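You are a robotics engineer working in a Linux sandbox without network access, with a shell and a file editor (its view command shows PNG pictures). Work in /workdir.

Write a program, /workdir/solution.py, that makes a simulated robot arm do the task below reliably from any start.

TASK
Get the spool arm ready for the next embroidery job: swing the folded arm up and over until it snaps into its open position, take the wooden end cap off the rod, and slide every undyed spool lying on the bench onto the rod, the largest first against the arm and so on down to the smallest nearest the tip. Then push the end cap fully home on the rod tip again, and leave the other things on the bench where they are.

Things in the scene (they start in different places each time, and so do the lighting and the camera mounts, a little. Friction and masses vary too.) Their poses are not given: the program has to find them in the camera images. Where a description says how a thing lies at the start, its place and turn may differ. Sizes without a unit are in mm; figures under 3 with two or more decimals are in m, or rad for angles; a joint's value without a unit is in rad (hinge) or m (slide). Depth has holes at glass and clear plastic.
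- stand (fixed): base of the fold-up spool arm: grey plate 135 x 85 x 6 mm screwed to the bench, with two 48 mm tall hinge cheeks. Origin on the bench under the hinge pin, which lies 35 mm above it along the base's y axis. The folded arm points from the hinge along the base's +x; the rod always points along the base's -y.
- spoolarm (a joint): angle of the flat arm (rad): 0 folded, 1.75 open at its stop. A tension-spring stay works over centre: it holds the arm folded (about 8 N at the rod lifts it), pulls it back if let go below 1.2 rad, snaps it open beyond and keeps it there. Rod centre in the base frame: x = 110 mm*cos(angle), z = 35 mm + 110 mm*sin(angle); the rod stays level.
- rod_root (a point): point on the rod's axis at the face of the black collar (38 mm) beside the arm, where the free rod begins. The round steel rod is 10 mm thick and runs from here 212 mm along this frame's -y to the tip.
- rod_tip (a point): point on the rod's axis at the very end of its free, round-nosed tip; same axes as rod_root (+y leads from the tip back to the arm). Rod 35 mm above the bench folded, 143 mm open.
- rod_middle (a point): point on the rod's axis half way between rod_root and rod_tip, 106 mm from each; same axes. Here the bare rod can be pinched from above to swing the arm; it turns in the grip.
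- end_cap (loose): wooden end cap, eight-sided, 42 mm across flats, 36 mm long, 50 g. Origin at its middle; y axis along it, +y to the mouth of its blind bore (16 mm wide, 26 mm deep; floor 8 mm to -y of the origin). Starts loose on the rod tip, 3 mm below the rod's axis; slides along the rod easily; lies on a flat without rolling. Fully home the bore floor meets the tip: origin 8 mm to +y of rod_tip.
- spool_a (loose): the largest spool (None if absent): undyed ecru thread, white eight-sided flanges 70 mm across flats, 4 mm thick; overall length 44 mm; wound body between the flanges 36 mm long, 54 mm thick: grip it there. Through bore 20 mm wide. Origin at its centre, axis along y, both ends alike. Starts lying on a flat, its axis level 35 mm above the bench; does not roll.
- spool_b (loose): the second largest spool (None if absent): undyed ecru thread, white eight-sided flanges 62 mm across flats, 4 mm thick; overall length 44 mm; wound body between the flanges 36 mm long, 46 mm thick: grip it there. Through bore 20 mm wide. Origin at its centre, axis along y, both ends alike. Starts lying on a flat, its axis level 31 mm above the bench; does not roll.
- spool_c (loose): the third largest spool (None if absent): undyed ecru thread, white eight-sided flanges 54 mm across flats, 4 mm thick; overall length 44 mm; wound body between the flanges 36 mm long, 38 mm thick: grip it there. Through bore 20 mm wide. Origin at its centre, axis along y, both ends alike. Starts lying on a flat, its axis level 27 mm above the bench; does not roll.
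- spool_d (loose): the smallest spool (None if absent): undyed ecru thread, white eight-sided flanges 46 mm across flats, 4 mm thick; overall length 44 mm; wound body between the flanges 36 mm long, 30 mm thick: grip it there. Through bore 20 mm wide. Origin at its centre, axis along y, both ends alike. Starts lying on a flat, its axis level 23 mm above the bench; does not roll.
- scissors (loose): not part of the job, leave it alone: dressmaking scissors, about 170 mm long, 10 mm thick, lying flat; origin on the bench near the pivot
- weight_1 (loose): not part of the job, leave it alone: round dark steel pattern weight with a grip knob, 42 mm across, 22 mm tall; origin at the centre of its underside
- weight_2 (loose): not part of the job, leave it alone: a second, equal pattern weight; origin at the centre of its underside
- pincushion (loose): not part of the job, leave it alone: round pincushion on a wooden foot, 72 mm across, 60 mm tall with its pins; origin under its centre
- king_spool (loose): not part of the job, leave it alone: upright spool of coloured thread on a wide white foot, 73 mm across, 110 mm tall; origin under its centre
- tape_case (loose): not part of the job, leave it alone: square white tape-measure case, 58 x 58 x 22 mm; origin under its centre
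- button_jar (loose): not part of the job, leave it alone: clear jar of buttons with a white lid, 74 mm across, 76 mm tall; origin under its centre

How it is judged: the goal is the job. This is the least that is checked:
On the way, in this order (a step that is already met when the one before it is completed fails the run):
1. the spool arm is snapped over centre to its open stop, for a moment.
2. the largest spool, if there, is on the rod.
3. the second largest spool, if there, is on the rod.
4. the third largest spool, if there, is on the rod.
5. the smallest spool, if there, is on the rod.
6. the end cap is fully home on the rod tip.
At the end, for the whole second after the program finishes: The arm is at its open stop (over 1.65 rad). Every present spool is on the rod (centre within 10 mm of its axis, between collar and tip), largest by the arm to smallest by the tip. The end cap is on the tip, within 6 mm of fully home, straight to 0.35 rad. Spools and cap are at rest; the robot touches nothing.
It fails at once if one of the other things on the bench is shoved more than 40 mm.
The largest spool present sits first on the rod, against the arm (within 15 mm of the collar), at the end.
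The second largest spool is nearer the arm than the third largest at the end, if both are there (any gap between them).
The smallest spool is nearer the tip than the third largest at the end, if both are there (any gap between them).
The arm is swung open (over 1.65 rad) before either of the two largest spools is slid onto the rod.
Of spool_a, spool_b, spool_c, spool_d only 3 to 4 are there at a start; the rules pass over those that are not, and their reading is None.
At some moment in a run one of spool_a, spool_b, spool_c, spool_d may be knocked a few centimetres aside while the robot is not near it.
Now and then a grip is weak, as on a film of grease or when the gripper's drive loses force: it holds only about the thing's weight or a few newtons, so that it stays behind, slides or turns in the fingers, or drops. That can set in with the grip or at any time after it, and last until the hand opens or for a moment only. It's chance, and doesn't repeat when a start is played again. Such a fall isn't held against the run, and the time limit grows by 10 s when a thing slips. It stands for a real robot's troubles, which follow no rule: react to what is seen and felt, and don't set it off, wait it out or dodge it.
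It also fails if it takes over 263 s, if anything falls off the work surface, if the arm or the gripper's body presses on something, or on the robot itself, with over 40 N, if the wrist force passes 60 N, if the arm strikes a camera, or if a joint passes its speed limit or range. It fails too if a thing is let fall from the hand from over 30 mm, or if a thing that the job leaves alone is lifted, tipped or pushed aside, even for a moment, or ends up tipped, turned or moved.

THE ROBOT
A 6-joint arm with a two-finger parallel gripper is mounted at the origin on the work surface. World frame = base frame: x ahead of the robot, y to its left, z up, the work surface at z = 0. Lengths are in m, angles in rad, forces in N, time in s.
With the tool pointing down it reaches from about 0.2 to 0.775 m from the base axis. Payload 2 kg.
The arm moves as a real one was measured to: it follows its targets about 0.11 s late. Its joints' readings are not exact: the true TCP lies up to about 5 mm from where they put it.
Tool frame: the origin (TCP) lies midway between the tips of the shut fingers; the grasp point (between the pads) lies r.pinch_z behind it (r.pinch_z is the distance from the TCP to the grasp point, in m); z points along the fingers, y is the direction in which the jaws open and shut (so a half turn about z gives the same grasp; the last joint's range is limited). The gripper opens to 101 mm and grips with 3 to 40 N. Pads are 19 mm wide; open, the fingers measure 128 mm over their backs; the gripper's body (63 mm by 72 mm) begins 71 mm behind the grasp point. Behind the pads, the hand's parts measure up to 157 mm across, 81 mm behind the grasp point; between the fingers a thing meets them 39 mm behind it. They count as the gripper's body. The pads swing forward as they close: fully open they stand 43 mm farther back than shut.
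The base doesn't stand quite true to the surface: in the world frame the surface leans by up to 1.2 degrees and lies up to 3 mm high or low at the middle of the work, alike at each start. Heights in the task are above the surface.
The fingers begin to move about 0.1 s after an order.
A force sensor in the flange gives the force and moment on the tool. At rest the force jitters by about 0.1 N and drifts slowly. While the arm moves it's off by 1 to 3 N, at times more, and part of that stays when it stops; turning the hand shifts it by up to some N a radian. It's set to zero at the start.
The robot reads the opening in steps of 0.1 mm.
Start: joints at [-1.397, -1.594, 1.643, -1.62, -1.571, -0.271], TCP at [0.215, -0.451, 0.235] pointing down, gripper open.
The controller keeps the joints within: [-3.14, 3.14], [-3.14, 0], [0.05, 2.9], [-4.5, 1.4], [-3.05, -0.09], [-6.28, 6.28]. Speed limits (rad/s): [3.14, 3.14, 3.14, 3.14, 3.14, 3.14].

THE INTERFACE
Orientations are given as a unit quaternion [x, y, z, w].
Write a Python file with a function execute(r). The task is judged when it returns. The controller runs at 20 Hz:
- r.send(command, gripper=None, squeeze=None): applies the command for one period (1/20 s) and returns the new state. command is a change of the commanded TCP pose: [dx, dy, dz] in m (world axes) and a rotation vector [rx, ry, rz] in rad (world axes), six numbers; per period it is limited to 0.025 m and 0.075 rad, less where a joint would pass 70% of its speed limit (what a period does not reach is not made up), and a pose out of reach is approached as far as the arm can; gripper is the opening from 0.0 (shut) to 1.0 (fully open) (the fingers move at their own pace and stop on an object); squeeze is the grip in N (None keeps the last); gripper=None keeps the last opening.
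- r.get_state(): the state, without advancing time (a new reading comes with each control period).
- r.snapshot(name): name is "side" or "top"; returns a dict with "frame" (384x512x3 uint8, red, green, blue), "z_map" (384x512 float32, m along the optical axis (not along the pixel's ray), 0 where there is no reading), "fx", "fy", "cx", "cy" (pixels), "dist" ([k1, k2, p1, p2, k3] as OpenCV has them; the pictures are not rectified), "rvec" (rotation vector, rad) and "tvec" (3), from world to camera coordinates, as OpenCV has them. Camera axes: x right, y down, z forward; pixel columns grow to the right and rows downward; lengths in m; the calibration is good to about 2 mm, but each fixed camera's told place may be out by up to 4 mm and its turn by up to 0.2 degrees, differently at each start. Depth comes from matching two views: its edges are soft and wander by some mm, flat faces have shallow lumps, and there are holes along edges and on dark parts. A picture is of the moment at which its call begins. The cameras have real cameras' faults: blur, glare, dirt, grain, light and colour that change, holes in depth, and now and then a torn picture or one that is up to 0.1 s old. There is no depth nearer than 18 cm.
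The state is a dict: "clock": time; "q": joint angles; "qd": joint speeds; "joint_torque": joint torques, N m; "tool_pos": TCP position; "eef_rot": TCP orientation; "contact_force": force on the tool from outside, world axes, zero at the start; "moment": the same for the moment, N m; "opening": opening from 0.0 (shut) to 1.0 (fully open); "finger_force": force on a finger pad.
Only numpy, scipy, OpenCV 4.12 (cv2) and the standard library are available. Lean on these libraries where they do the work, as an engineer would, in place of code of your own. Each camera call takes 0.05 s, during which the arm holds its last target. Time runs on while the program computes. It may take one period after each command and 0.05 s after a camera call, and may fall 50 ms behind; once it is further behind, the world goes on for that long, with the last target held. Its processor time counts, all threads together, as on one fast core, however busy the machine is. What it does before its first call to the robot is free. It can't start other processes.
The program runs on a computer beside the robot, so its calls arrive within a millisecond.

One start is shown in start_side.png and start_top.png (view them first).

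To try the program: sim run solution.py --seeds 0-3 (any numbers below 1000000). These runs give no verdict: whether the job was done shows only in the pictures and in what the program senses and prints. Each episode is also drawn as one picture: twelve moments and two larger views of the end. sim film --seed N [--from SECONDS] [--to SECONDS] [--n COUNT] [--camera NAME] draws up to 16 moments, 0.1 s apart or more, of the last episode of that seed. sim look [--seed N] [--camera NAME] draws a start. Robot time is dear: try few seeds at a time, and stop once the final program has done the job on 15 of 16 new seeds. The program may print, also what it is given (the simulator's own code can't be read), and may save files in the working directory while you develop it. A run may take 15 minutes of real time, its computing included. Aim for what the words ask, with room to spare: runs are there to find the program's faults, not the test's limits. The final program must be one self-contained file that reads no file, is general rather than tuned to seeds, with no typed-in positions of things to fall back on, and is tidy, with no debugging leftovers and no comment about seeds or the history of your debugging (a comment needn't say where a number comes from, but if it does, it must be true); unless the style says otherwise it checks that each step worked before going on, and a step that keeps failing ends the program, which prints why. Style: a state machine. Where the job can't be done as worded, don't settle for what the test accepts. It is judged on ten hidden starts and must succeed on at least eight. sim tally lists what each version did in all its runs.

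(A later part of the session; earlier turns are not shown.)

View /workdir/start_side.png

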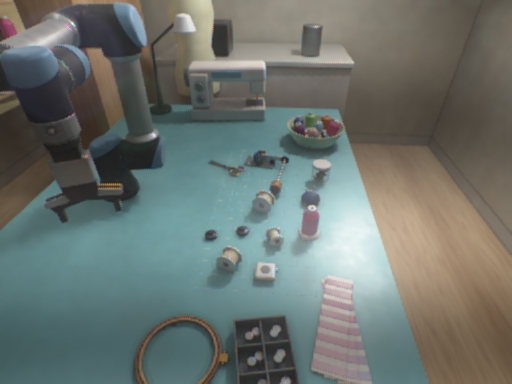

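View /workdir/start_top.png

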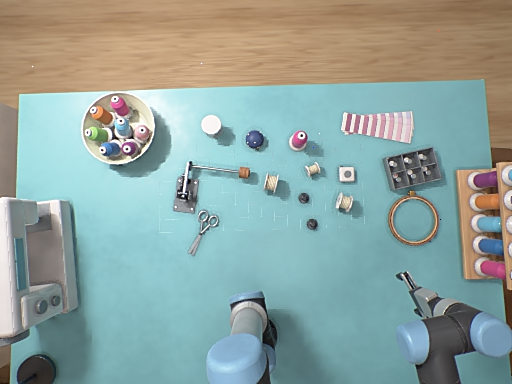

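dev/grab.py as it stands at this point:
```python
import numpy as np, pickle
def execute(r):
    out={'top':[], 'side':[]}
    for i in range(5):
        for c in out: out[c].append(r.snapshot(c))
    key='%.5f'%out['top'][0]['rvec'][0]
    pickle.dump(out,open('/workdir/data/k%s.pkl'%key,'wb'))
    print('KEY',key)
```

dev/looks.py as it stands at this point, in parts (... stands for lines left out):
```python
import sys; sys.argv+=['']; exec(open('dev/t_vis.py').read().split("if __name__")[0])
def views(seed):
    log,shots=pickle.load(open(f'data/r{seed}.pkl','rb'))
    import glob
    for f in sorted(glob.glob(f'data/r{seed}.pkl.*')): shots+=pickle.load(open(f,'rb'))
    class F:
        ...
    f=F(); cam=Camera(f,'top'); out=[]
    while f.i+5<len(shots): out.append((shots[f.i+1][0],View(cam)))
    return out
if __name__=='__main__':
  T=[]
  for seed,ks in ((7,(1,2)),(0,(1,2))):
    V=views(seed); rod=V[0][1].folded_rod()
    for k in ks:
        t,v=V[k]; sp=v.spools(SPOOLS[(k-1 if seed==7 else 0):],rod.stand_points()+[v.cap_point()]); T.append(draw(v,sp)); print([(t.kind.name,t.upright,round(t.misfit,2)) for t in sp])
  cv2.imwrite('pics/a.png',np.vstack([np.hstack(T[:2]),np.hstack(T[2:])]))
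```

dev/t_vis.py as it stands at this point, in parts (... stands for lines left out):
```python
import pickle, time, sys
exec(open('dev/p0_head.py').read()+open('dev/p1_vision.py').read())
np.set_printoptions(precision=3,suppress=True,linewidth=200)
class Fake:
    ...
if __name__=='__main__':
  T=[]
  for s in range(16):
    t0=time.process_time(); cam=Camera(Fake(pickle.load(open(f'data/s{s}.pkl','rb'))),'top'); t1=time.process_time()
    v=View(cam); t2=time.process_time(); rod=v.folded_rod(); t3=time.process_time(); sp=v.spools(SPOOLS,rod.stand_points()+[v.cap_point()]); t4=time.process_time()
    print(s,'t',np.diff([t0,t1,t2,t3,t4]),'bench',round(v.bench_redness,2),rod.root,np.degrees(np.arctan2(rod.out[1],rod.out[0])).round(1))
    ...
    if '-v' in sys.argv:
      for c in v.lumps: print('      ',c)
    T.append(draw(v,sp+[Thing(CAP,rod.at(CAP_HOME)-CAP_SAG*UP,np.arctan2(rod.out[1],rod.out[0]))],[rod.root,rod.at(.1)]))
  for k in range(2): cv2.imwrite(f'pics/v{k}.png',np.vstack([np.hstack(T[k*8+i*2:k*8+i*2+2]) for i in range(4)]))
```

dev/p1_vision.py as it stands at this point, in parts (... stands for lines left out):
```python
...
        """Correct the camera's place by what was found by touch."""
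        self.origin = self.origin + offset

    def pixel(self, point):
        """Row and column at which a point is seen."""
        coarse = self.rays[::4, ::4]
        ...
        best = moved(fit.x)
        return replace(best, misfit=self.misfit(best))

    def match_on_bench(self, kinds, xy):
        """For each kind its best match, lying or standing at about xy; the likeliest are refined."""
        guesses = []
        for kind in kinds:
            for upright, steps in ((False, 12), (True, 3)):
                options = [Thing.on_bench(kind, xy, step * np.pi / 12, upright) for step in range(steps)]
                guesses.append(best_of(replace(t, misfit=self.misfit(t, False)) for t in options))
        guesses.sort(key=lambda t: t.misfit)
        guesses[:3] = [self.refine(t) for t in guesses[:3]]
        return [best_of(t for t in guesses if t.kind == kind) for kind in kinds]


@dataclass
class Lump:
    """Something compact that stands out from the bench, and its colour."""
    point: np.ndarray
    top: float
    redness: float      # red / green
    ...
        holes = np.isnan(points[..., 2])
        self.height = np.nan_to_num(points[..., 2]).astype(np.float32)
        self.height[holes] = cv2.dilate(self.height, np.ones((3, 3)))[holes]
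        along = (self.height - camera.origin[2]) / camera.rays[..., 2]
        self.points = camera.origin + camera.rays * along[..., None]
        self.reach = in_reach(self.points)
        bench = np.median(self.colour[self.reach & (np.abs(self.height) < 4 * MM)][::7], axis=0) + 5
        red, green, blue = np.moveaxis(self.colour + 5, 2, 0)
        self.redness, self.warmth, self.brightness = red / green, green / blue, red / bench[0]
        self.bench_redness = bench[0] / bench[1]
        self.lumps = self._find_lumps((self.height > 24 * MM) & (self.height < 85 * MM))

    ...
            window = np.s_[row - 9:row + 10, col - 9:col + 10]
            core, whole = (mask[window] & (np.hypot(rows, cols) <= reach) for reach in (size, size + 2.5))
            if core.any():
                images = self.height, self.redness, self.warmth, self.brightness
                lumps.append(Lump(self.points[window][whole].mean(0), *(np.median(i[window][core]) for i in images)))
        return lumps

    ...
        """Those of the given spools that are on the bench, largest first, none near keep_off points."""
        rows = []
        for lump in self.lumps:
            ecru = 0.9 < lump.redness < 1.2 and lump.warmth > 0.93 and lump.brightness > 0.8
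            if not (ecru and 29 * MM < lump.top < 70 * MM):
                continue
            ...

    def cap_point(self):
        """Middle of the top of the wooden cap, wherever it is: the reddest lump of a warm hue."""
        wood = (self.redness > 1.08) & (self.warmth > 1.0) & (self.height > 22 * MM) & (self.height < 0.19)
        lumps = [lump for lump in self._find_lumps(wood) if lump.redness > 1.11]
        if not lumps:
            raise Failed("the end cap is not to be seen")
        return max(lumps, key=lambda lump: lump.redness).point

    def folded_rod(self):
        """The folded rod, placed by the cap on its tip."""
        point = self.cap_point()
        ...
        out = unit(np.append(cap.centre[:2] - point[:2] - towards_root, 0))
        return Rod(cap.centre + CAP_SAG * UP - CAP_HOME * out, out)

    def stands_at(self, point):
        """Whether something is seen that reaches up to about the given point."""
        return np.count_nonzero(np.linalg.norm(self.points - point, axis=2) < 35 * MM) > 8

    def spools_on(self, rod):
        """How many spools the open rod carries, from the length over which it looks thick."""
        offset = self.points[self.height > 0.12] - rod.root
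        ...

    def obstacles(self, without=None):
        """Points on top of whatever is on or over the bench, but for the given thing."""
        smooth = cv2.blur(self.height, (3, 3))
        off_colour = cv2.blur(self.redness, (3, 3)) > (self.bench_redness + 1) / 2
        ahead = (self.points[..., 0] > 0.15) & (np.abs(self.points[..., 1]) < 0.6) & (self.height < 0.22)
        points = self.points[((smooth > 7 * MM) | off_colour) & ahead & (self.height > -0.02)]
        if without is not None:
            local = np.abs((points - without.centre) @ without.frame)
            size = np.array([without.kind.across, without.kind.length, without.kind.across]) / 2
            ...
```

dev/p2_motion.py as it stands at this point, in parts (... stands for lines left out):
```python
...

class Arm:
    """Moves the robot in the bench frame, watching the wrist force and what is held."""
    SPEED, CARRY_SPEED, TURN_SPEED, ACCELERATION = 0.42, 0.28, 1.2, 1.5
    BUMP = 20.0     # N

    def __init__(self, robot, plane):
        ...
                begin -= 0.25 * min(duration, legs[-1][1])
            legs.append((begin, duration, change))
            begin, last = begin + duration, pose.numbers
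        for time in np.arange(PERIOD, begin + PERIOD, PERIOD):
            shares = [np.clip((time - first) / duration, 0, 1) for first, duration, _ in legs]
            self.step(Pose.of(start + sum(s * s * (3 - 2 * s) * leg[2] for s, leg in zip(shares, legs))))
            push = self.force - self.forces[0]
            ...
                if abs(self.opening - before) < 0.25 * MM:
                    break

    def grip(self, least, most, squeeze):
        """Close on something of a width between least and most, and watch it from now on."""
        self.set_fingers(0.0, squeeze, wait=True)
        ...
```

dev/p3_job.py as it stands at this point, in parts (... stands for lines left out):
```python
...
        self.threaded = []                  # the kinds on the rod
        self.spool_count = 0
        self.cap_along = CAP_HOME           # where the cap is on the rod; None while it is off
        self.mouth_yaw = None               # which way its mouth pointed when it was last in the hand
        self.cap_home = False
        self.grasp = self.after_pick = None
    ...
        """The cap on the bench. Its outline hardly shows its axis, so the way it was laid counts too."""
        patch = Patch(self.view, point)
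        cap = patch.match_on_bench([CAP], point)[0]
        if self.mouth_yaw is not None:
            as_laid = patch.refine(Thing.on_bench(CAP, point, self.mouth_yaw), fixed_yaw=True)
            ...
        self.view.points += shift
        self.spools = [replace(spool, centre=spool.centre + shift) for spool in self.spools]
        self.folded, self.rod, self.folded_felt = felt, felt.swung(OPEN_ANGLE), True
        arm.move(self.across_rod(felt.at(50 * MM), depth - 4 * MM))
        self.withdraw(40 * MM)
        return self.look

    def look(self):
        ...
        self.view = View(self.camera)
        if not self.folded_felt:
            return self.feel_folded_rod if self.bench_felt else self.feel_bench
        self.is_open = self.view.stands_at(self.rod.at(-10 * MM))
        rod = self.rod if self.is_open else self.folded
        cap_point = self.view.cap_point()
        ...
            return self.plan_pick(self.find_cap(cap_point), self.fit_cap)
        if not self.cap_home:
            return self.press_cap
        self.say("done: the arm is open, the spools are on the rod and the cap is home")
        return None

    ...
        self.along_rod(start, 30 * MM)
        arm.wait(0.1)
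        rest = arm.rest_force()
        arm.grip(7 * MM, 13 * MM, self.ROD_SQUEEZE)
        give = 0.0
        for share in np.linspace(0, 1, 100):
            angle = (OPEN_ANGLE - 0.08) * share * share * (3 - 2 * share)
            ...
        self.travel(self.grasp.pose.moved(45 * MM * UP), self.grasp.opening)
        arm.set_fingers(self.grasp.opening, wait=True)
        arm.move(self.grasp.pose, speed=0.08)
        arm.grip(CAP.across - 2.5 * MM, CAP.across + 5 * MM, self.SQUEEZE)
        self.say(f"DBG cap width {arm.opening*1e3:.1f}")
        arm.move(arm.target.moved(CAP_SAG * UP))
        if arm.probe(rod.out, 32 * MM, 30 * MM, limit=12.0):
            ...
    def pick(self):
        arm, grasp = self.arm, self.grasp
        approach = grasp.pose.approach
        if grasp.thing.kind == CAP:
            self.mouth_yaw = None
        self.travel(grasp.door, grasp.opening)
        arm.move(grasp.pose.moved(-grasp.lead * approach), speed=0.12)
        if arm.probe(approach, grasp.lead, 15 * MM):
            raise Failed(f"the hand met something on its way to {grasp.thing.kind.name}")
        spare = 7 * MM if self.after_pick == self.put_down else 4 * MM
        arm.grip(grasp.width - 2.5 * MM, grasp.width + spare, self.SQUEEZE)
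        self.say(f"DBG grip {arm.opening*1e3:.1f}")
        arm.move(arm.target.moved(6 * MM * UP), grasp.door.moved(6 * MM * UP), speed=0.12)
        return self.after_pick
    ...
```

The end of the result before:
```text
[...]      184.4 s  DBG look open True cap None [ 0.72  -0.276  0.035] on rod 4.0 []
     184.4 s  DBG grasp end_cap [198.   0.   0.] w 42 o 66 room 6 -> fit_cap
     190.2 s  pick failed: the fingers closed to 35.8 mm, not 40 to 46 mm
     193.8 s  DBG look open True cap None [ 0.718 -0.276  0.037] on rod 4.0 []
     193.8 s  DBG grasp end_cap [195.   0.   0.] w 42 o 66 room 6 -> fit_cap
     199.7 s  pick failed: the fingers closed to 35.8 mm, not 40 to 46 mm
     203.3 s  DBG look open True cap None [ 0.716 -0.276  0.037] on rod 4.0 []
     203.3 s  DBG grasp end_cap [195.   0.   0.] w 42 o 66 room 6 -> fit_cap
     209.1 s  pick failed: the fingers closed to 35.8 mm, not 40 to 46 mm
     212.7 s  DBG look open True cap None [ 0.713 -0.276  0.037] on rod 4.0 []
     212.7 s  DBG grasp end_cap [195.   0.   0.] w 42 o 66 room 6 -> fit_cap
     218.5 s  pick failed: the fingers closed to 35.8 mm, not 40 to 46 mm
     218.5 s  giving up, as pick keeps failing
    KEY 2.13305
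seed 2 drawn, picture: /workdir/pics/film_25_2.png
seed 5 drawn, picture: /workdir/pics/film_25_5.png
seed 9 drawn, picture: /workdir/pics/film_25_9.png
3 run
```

```bash
cd /workdir; export OMP_NUM_THREADS=1 OPENBLAS_NUM_THREADS=1; cat > dev/v4.py <<'E'
exec(open('dev/looks.py').read().split("if __name__=='__main__':\n  T=[]\n  for seed")[0])
rows=[]
for seed,k,p in ((9,2,(.517,-.04)),(9,3,(.52,-.05)),(5,2,(.487,0)),(9,3,(.722,-.275)),(5,2,(.375,-.118)),(9,2,(.418,-.216))):
    t,v=views(seed)[k]; r,c=v.camera.pixel(np.array([*p,.03])); sl=np.s_[r-22:r+22,c-22:c+22]
    zc=cv2.applyColorMap(np.clip((v.height[sl]+.01)/.15*255,0,255).astype(np.uint8),cv2.COLORMAP_TURBO)
    rows.append(np.vstack([cv2.resize(np.clip(v.colour[sl],0,255).astype(np.uint8)[...,::-1],None,fx=7,fy=7,interpolation=cv2.INTER_CUBIC),cv2.resize(zc,None,fx=7,fy=7,interpolation=cv2.INTER_NEAREST)]))
cv2.imwrite('pics/a.png',np.hstack(rows))
for seed in (2,5,9):
    log,_=pickle.load(open(f'data/r{seed}.pkl','rb')); last=-9
    for s in log:
        if abs(s['qd']).max()>1.85 and s['clock']>last+.5: last=s['clock']; print(seed,round(s['clock'],1),s['tool_pos'],s['qd'])
E
python3 dev/v4.py
```

View /workdir/pics/a.png

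```text
2 69.3 [ 0.324 -0.26   0.228] [ 0.913 -0.187  0.172  0.006  0.005  1.884]
5 67.5 [ 0.325 -0.195  0.234] [ 0.983 -0.589  0.46  -0.363  0.005  1.889]
5 115.7 [ 0.555 -0.031  0.24 ] [ 0.408  1.102 -1.888  1.098 -0.009  0.021]
5 129.6 [ 0.597 -0.078  0.157] [-0.006  0.606 -1.867  1.242 -0.003 -0.005]
5 200.7 [ 0.343 -0.148  0.201] [-1.839 -0.657  0.033  0.045  1.26  -1.908]
9 55.6 [ 0.364 -0.404  0.227] [ 0.717  0.376 -0.367 -0.021  0.005  1.86 ]
9 94.2 [ 0.317 -0.321  0.233] [ 1.237 -0.179  0.275 -0.338 -0.58   1.989]
9 94.8 [ 0.445 -0.156  0.231] [ 1.059  1.003 -1.059  1.064 -0.411  2.154]
9 109.8 [0.629 0.05  0.164] [-0.004  0.559 -1.884  1.297 -0.004 -0.004]
9 110.4 [0.592 0.012 0.231] [-0.178 -1.211  2.062 -1.368 -0.21  -0.712]
9 111.0 [ 0.476 -0.129  0.23 ] [-0.901 -1.103  1.287 -1.218  0.279 -1.997]
9 111.5 [ 0.338 -0.296  0.228] [-1.343 -0.039 -0.076  0.199  0.66  -2.076]
```

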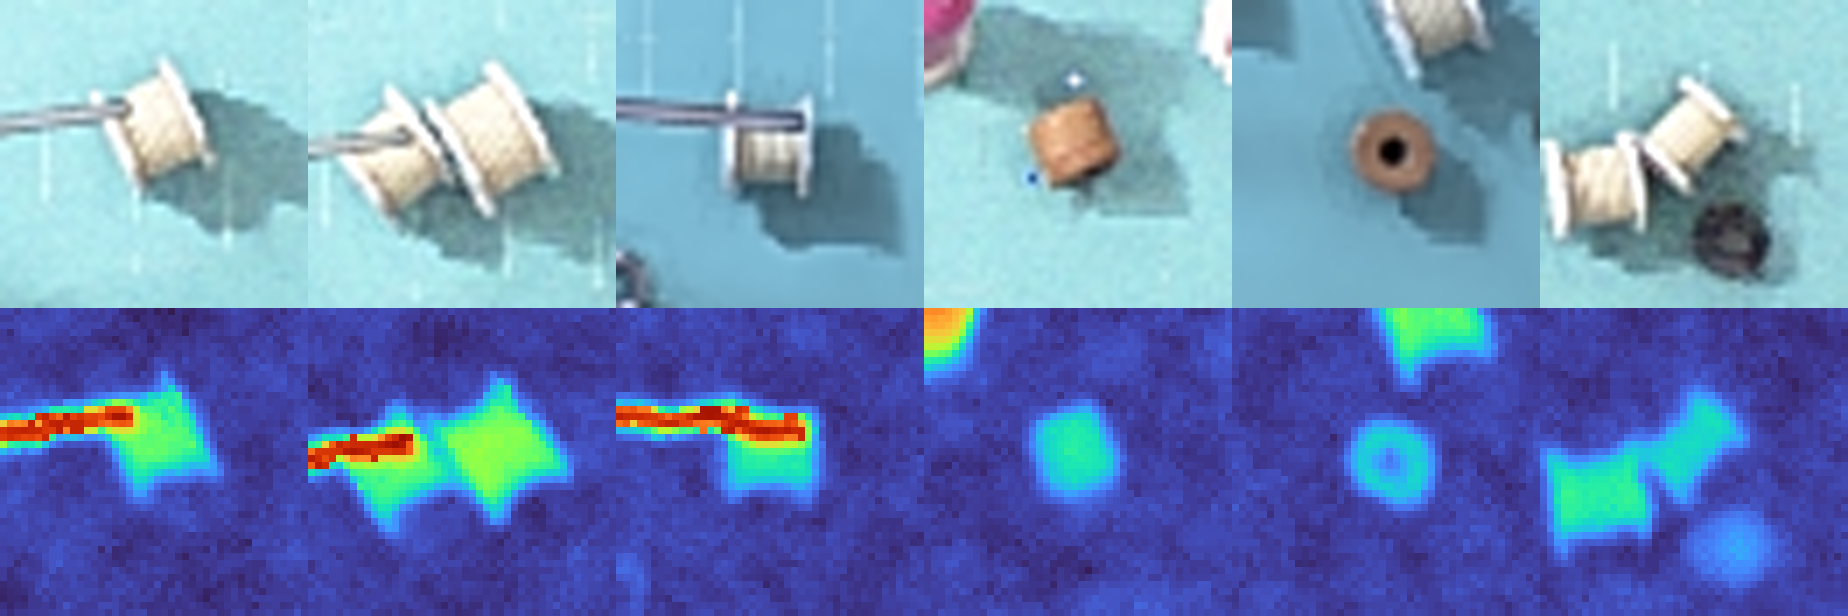

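```bash
cd /workdir; export OMP_NUM_THREADS=1 OPENBLAS_NUM_THREADS=1; cat > dev/ed.py <<'E'
def sub(s,a,b):
    assert s.count(a)==1,(s.count(a),a); return s.replace(a,b)
def between(s,a,b,new):
    i=s.index(a); j=s.index(b,i); return s[:i]+new+s[j:]
E
python3 - <<'E'
exec(open('dev/ed.py').read())
s=open('dev/p1_vision.py').read()
s=between(s,"    def match_on_bench","@dataclass\nclass Lump",'''    def match_on_bench(self, kinds, xy):
        """For each kind its best match, lying or standing near xy. Only the likeliest are refined."""
        def guesses(xy):
            found = []
            for kind in kinds:
                for upright, steps in ((False, range(6)), (False, range(6, 12)), (True, range(3))):
                    options = [Thing.on_bench(kind, xy, step * np.pi / 12, upright) for step in steps]
                    found.append(best_of(replace(t, misfit=self.misfit(t, False)) for t in options))
            return sorted(found, key=lambda t: t.misfit)

        things = guesses(self.refine(guesses(xy)[0]).centre)
        things[:4] = [self.refine(t) for t in things[:4]]
        return [best_of(t for t in things if t.kind == kind) for kind in kinds]


''')
s=between(s,"        self.bench_redness = bench[0]","        solid = ",'''        below_rod = cv2.morphologyEx(self.height, cv2.MORPH_OPEN, np.ones((7, 7)))
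        below_rod = np.where(cv2.dilate(self.height, np.ones((3, 3))) > 0.11, below_rod, self.height)
        self.lumps = self._find_lumps((below_rod > 24 * MM) & (below_rod < 85 * MM), below_rod)
        self.clutter = self._find_clutter()

    def _find_clutter(self):
        """Mask of what stands on the bench, or is too flat for depth but not of the bench's hue."""
        around = cv2.medianBlur(np.clip(self.redness * 128, 0, 255).astype(np.uint8), 41) / 128
        off_hue = cv2.blur(self.redness, (3, 3)) > around + np.maximum((1 - around) / 2, 0.07)
        nearby = (self.points[..., 0] > 0.15) & (np.abs(self.points[..., 1]) < 0.6) & (np.abs(self.height - 0.1) < 0.12)
        return nearby & (off_hue | (cv2.blur(self.height, (3, 3)) > 7 * MM))

    def _find_lumps(self, mask, height):
''')
s=sub(s,"images = self.height, self.redness","images = height, self.redness")
s=sub(s,"lumps.append(Lump(self.points[window][whole].mean(0), *(np.median(i[window][core]) for i in images)))",
"""point = self.camera.at_height(self.camera.rays[window][whole], height[window][whole]).mean(0)
                lumps.append(Lump(point, *(np.median(image[window][core]) for image in images)))""")
s=sub(s,'''        along = (self.height - camera.origin[2]) / camera.rays[..., 2]
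        self.points = camera.origin + camera.rays * along[..., None]
''','''        self.points = camera.at_height(camera.rays, self.height)
''')
s=sub(s,'''    def pixel(self''','''    def at_height(self, rays, height):
        """Where the rays are at the given heights."""
        return self.origin + rays * ((height - self.origin[2]) / rays[..., 2])[..., None]

    def pixel(self''')
s=sub(s,"lump.brightness > 0.8","lump.brightness > 0.7")
s=between(s,"        wood = (self.redness","    def folded_rod",'''        warm = (self.warmth > 0.99) & (self.height > 20 * MM) & (self.height < 0.19) & self.reach
        reddest = cv2.erode(np.where(warm, self.redness, 0), np.ones((3, 3))).max()
        lumps = self._find_lumps(warm & (self.redness > 1 + 0.45 * (reddest - 1)), self.height)
        if reddest < 1.07 or not lumps:
            raise Failed("the end cap is not to be seen")
        return max(lumps, key=lambda lump: lump.redness).point

''')
s=between(s,"    def stands_at","    def spools_on",'''    def shows(self, rod):
        """Whether the rod is seen where it is when open."""
        offset = self.points[self.height > 0.1] - rod.root
        along = offset @ rod.out
        return np.count_nonzero((np.abs(offset @ rod.side) < 25 * MM) & (along > -30 * MM) & (along < ROD_LENGTH)) > 25

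''')
s=between(s,"        smooth = cv2.blur(self.height","        if without is not","        points = self.points[self.clutter]\n")
open('dev/p1_vision.py','w').write(s)

s=open('dev/p2_motion.py').read()
s=sub(s,"0.42, 0.28, 1.2, 1.5","0.42, 0.28, 1.1, 1.5")
s=sub(s,'''        for time in np.arange(PERIOD, begin + PERIOD, PERIOD):
''','''        time, pace = 0.0, 1.0
        while time < begin:
            fastest = np.abs(self.state["qd"]).max()
            pace = np.clip(pace * (self.JOINT_SPEED / max(fastest, 0.1)) ** 0.4, 0.3, min(1.0, pace + 0.05))
            time += pace * PERIOD
''')
s=sub(s,"    BUMP = 20.0     # N","    JOINT_SPEED = 1.6   # rad/s; a move slows down above this, well before the controller would clip it\n    BUMP = 20.0         # N")
open('dev/p2_motion.py','w').write(s)

s=open('dev/p3_job.py').read()
s=sub(s,"self.view.stands_at(self.rod.at(-10 * MM))","self.view.shows(self.rod)")
s=sub(s,'''        if grasp.thing.kind == CAP:
            self.mouth_yaw = None
        self.travel(grasp.door''','''        self.travel(grasp.door''')
s=between(s,"        spare = 7 * MM if",'        self.say(f"DBG grip','''        arm.set_fingers(0.0, self.SQUEEZE, wait=True)
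        if grasp.thing.kind == CAP:
            by_its_ends = grasp.width == CAP.across and abs(arm.opening - CAP.length) < 2 * MM
            self.cap_yaw = grasp.pose.yaw if by_its_ends else None
        arm.hold(grasp.width)
''')
s=s.replace("self.mouth_yaw","self.cap_yaw")
s=sub(s,"self.cap_yaw = None               # which way its mouth pointed when it was last in the hand","self.cap_yaw = None                 # its axis on the bench, towards the mouth, as far as the hand knows")
s=sub(s,"        arm.grip(7 * MM, 13 * MM, self.ROD_SQUEEZE)\n","        arm.set_fingers(0.0, self.ROD_SQUEEZE, wait=True)\n        arm.hold(2 * ROD_RADIUS)\n")
s=sub(s,"        arm.grip(CAP.across - 2.5 * MM, CAP.across + 5 * MM, self.SQUEEZE)\n","        arm.set_fingers(0.0, self.SQUEEZE, wait=True)\n        arm.hold(CAP.across)\n")
s=sub(s,'''        arm.move(self.across_rod(felt.at(50 * MM), depth - 4 * MM))
        self.withdraw(40 * MM)
        return self.look
''','''        arm.move(self.across_rod(felt.at(50 * MM), depth - 4 * MM))
        return self.open_arm if self.spool_under_rod() is None else self.look
''')
s=sub(s,'''        self.say("done: the arm''','''        if self.view.spools_on(self.rod) < len(self.threaded):
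            raise Failed("the rod looks emptier than it should")
        self.say("done: the arm''')
open('dev/p3_job.py','w').write(s)
s=open('dev/p2_motion.py').read()
s=s[:s.index("    def grip(self")]+'''    def hold(self, width):
        """Check that the fingers have closed on a thing of this width, and watch it from now on.

        An eight-sided thing may be caught by its corners, which are 8% farther apart than its flats.
        """
        if not width - 3 * MM < self.opening < 1.085 * width + 1.5 * MM:
            raise Failed(f"the fingers closed to {self.opening / MM:.1f} mm instead of {width / MM:.0f} mm")
        self.held_width = self.opening


'''
open('dev/p2_motion.py','w').write(s)
E
sim run dev/grab.py --seeds 16-47 | awk '/^seed/{s=$2; sub(":","",s)} /KEY/{print "mv data/k"$2".pkl data/s"s".pkl"}' | sh
cat > dev/t_plan.py <<'E'
exec(open('dev/t_vis.py').read().split("if __name__")[0]); exec(open('dev/p2_motion.py').read()); exec(open('dev/p3_job.py').read())
T=[]
for s in range(48):
    t0=time.process_time()
    j=Job.__new__(Job); j.camera=Camera(Fake(pickle.load(open(f'data/s{s}.pkl','rb'))),'top'); v=j.view=View(j.camera)
    f=j.folded=v.folded_rod(); j.rod=f.swung(OPEN_ANGLE); j.spools=v.spools(SPOOLS,f.stand_points()+[v.cap_point()]); j.threaded=[]; j.is_open=False; j.cap_along=CAP_HOME
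    t1=time.process_time()
    pts=v.obstacles(); o=pts-f.root; pts=pts[(abs(o@f.side)>14*MM)&(o@f.out>10*MM)&(np.linalg.norm((pts-f.at(CAP_HOME))[:,:2],axis=1)>35*MM)]
    cl=[round(1e3*min(.099,hand_clearance(j.across_rod(f.at(a*MM),pad_setback(.042)+.011),.042,pts))) for a in (30,60,85,106,125,145)]
    gs=[]
    for t in j.spools:
        ob=j.obstacles(t); g=best_grasp(threading_grasps(t),ob,5*MM)
        gs.append(f"{t.kind.name[-1]}{'U' if t.upright else ''} {t.misfit:.2f} "+(f"r{np.degrees(g.pose.roll):.0f}/{min(99,hand_clearance(g.pose,g.opening,ob)*1e3):.0f}" if g else 'NONE'))
    u=j.spool_under_rod()
    print(s,f'{t1-t0:.2f}s',cl,gs,'under',u and u.kind.name,'capred %.2f'%cv2.erode(np.where((v.warmth>.99)&(v.height>.02)&v.reach,v.redness,0),np.ones((3,3))).max())
    if s>=16: T.append(cv2.resize(draw(v,j.spools+[Thing(CAP,f.at(CAP_HOME)-CAP_SAG*UP,yaw_of(f.out))],[f.root,f.at(.1)]),None,fx=.58,fy=.58,interpolation=cv2.INTER_AREA))
for k in range(2): cv2.imwrite(f'pics/v{k}.png',np.vstack([np.hstack(T[k*16+i*4:k*16+i*4+4]) for i in range(4)]))
E
python3 dev/t_plan.py
cat > dev/v5.py <<'E'
exec(open('dev/looks.py').read().split("if __name__=='__main__':\n  T=[]\n  for seed")[0])
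for seed,ks in ((9,(2,3)),(5,(2,3,4))):
    V=views(seed); rod=V[0][1].folded_rod()
    for k in ks:
        v=V[k][1]; print(seed,k,v.shows(rod.swung(OPEN_ANGLE)),v.cap_point(),[(t.kind.name[-1],t.centre[:2].round(3),round(np.degrees(t.yaw)),t.upright,round(t.misfit,2)) for t in v.spools(SPOOLS,[v.cap_point()]+rod.stand_points())])
    print([(v.shows(rod.swung(OPEN_ANGLE))) for t,v in V], V[-1][1].cap_point())
E
python3 dev/v5.py
```

View /workdir/pics/v0.png

View /workdir/pics/v1.png

```text
0 0.52s [14, 20, 27, 39, 32, 17] ['a 0.19 r0/22', 'b 0.12 r0/20', 'c 0.20 r0/21', 'd 0.13 r0/52'] under None capred 1.19
1 0.54s [14, 14, 23, 14, 10, 10] ['a 0.17 r0/26', 'b 0.19 r0/20', 'c 0.15 r0/23', 'd 0.17 r0/20'] under None capred 1.25
2 0.48s [14, 25, 47, 53, 35, 18] ['a 0.16 r0/26', 'b 0.18 r0/20', 'c 0.14 r0/24', 'd 0.13 r0/22'] under None capred 1.41
3 0.51s [14, 14, 0, 0, 0, 0] ['a 0.15 r0/33', 'b 0.14 r0/21', 'c 0.15 r0/22', 'd 0.14 r0/21'] under None capred 1.34
4 0.36s [20, 14, 14, 20, 36, 55] ['a 0.21 r0/22', 'b 0.13 r0/30', 'c 0.19 r0/16'] under None capred 1.40
5 0.49s [12, 14, 15, 14, 14, 14] ['a 0.19 r0/19', 'b 0.15 r0/23', 'c 0.14 r0/59', 'd 0.14 r0/18'] under spool_c capred 1.27
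6 0.38s [21, 33, 52, 71, 71, 57] ['a 0.25 r0/21', 'c 0.17 r0/20', 'd 0.11 r0/20'] under spool_d capred 1.43
7 0.48s [13, 14, 20, 12, 10, 10] ['a 0.19 r0/33', 'b 0.17 r0/32', 'c 0.14 r0/13', 'd 0.13 r0/22'] under None capred 1.43
8 0.50s [14, 14, 14, 14, 13, 9] ['a 0.20 r0/21', 'b 0.17 r0/69', 'c 0.14 r0/23', 'd 0.13 r0/15'] under None capred 1.40
9 0.47s [14, 15, 30, 15, 14, 14] ['a 0.20 r0/24', 'b 0.16 r0/26', 'c 0.17 r0/22', 'd 0.18 r0/21'] under spool_b capred 1.29
10 0.49s [14, 14, 25, 43, 45, 27] ['a 0.17 r0/26', 'b 0.19 r0/21', 'c 0.13 r0/35', 'd 0.11 r0/21'] under None capred 1.38
11 0.49s [60, 67, 72, 55, 37, 20] ['a 0.24 r0/31', 'b 0.19 r0/21', 'c 0.14 r0/27', 'd 0.14 r0/21'] under None capred 1.20
12 0.37s [17, 28, 50, 64, 49, 33] ['a 0.17 r0/62', 'b 0.15 r0/20', 'd 0.14 r0/22'] under None capred 1.48
13 0.50s [19, 32, 55, 47, 30, 15] ['a 0.21 r0/25', 'b 0.13 r0/20', 'c 0.16 r10/14', 'd 0.23 r0/21'] under None capred 1.34
14 0.48s [14, 32, 20, 14, 14, 2] ['a 0.18 r0/33', 'b 0.13 r0/20', 'c 0.12 r0/42', 'd 0.15 r0/21'] under None capred 1.31
15 0.52s [22, 15, 14, 14, 16, 14] ['a 0.15 r0/21', 'b 0.13 r0/21', 'c 0.16 r0/72', 'd 0.12 r0/21'] under spool_c capred 1.33
16 0.51s [18, 29, 41, 35, 20, 14] ['a 0.22 r0/24', 'b 0.16 r0/26', 'c 0.11 r0/53', 'd 0.18 r0/20'] under None capred 1.39
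17 0.47s [14, 16, 35, 55, 50, 31] ['a 0.13 r0/25', 'b 0.16 r0/22', 'c 0.12 r0/36', 'd 0.13 r0/82'] under None capred 1.31
18 0.48s [0, 0, 0, 0, 8, 21] ['a 0.19 r0/21', 'b 0.13 r0/26', 'c 0.17 r0/80', 'd 0.15 r0/16'] under None capred 1.38
19 0.33s [20, 31, 52, 47, 38, 21] ['a 0.19 r0/25', 'c 0.13 r0/23', 'd 0.12 r0/34'] under None capred 1.41
20 0.48s [19, 33, 53, 57, 50, 31] ['a 0.20 r0/28', 'b 0.14 r0/53', 'c 0.18 r0/22', 'd 0.17 r0/20'] under None capred 1.28
21 0.48s [18, 30, 20, 14, 14, 25] ['a 0.18 r0/22', 'b 0.16 r0/20', 'c 0.17 r0/16', 'd 0.13 r0/62'] under None capred 1.41
22 0.47s [23, 30, 18, 17, 14, 14] ['a 0.21 r0/26', 'b 0.19 r0/13', 'c 0.16 r0/21', 'd 0.13 r0/21'] under None capred 1.43
23 0.49s [19, 14, 14, 14, 14, 14] ['a 0.18 r0/28', 'b 0.19 r0/21', 'c 0.28 r-10/10', 'd 0.12 r0/21'] under None capred 1.33
24 0.40s [20, 31, 53, 59, 41, 23] ['a 0.21 r0/24', 'c 0.12 r0/21', 'd 0.12 r0/45'] under None capred 1.46
25 0.36s [20, 30, 51, 44, 27, 14] ['a 0.14 r0/33', 'c 0.18 r0/21', 'd 0.16 r0/21'] under None capred 1.34
26 0.37s [21, 35, 55, 60, 60, 61] ['a 0.19 r0/25', 'b 0.17 r0/21', 'd 0.16 r0/23'] under None capred 1.26
27 0.51s [21, 17, 14, 14, 15, 29] ['a 0.19 r0/26', 'b 0.20 r0/24', 'c 0.18 r0/22', 'd 0.10 r0/15'] under None capred 1.42
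28 0.45s [14, 29, 52, 59, 41, 23] ['a 0.15 r0/23', 'b 0.18 r0/40', 'c 0.15 r0/22', 'd 0.14 r0/22'] under None capred 1.38
29 0.36s [19, 31, 51, 69, 50, 31] ['a 0.16 r0/26', 'b 0.16 r0/19', 'd 0.12 r0/21'] under None capred 1.51
30 0.47s [19, 31, 15, 14, 14, 14] ['a 0.16 r0/25', 'b 0.13 r0/19', 'c 0.12 r0/21', 'd 0.17 r0/21'] under None capred 1.47
31 0.38s [20, 31, 36, 37, 37, 20] ['a 0.18 r0/33', 'b 0.18 r0/17', 'd 0.13 r0/22'] under None capred 1.42
32 0.36s [14, 6, 3, 3, 4, 9] ['a 0.27 r0/22', 'b 0.17 r0/71', 'c 0.14 r0/28'] under None capred 1.34
33 0.38s [20, 24, 14, 12, 11, 14] ['a 0.17 r0/27', 'c 0.15 r0/99', 'd 0.13 r0/12'] under None capred 1.45
34 0.47s [21, 30, 14, 14, 14, 14] ['a 0.20 r0/21', 'b 0.19 r0/23', 'c 0.19 r0/16', 'd 0.17 r10/16'] under None capred 1.55
35 0.48s [18, 31, 15, 14, 19, 15] ['a 0.14 r0/30', 'b 0.17 r0/21', 'c 0.16 r0/22', 'd 0.13 r0/21'] under None capred 1.38
36 0.51s [21, 32, 52, 69, 51, 32] ['a 0.15 r0/23', 'b 0.18 r0/24', 'c 0.15 r0/22', 'd 0.14 r0/21'] under None capred 1.35
37 0.39s [20, 24, 14, 15, 28, 18] ['a 0.23 r0/20', 'b 0.14 r0/22', 'c 0.16 r0/80'] under None capred 1.36
38 0.51s [14, 14, 22, 41, 25, 14] ['a 0.15 r0/33', 'b 0.16 r0/22', 'c 0.15 r0/23', 'd 0.11 r0/21'] under None capred 1.41
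39 0.28s [14, 18, 38, 46, 46, 31] ['c 0.17 r0/23', 'd 0.14 r0/62'] under None capred 1.10
40 0.41s [19, 31, 51, 32, 17, 9] ['a 0.13 r0/25', 'b 0.14 r0/18', 'd 0.17 r0/21'] under None capred 1.38
41 0.40s [18, 14, 14, 14, 14, 14] ['a 0.16 r0/33', 'b 0.17 r0/18', 'c 0.17 r0/22'] under None capred 1.35
42 0.46s [19, 33, 53, 55, 50, 31] ['a 0.16 r0/20', 'b 0.13 r0/17', 'c 0.13 r0/22', 'd 0.13 r0/75'] under None capred 1.36
43 0.48s [20, 35, 34, 17, 14, 14] ['a 0.22 r0/20', 'b 0.15 r0/17', 'c 0.15 r0/58', 'd 0.13 r0/64'] under None capred 1.35
44 0.37s [21, 14, 14, 15, 14, 14] ['a 0.20 r0/26', 'b 0.15 r0/24', 'd 0.12 r0/68'] under None capred 1.26
45 0.40s [13, 0, 0, 0, 0, 9] ['a 0.18 r0/26', 'b 0.17 r0/22', 'd 0.14 r0/21'] under None capred 1.42
46 0.37s [21, 25, 7, 4, 4, 4] ['a 0.20 r0/21', 'b 0.15 r0/26', 'd 0.15 r0/44'] under None capred 1.40
47 0.51s [21, 33, 54, 45, 28, 15] ['a 0.19 r0/24', 'b 0.17 r0/22', 'c 0.13 r0/23', 'd 0.12 r0/59'] under None capred 1.29
9 2 True [ 0.73  -0.274  0.036] [('a', array([ 0.62, -0.32]), 44, False, 0.2), ('b', array([ 0.527, -0.038]), 114, False, 0.18), ('c', array([ 0.402, -0.162]), 96, False, 0.13), ('d', array([ 0.427, -0.215]), 134, False, 0.31)]
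9 3 True [ 0.73  -0.273  0.036] [('a', array([ 0.535, -0.071]), 122, False, 0.28), ('b', array([ 0.527, -0.016]), 124, False, 0.2), ('c', array([ 0.403, -0.163]), 95, False, 0.2), ('d', array([ 0.427, -0.215]), 133, False, 0.2)]
[np.False_, np.False_, np.True_, np.True_, np.True_, np.True_, np.True_, np.True_, np.True_, np.True_, np.True_, np.True_, np.True_] [ 0.722 -0.275  0.037]
5 2 True [ 0.377 -0.118  0.03 ] [('a', array([ 0.604, -0.222]), 78, False, 0.2), ('b', array([ 0.455, -0.137]), 111, False, 0.16), ('c', array([0.488, 0.004]), 88, False, 0.17), ('d', array([0.708, 0.013]), 79, False, 0.14)]
5 3 True [ 0.378 -0.118  0.03 ] [('a', array([ 0.443, -0.033]), 58, False, 0.18), ('b', array([ 0.455, -0.137]), 113, False, 0.15), ('c', array([0.492, 0.021]), 82, False, 0.19), ('d', array([ 0.726, -0.025]), 76, False, 0.19)]
5 4 True [ 0.377 -0.118  0.03 ] [('b', array([ 0.454, -0.137]), 112, False, 0.16), ('c', array([0.491, 0.022]), 82, False, 0.15), ('d', array([ 0.726, -0.025]), 76, False, 0.18)]
[np.False_, np.False_, np.True_, np.True_, np.True_, np.True_, np.True_, np.True_, np.True_, np.True_, np.True_, np.True_] [ 0.493 -0.008  0.152]
```

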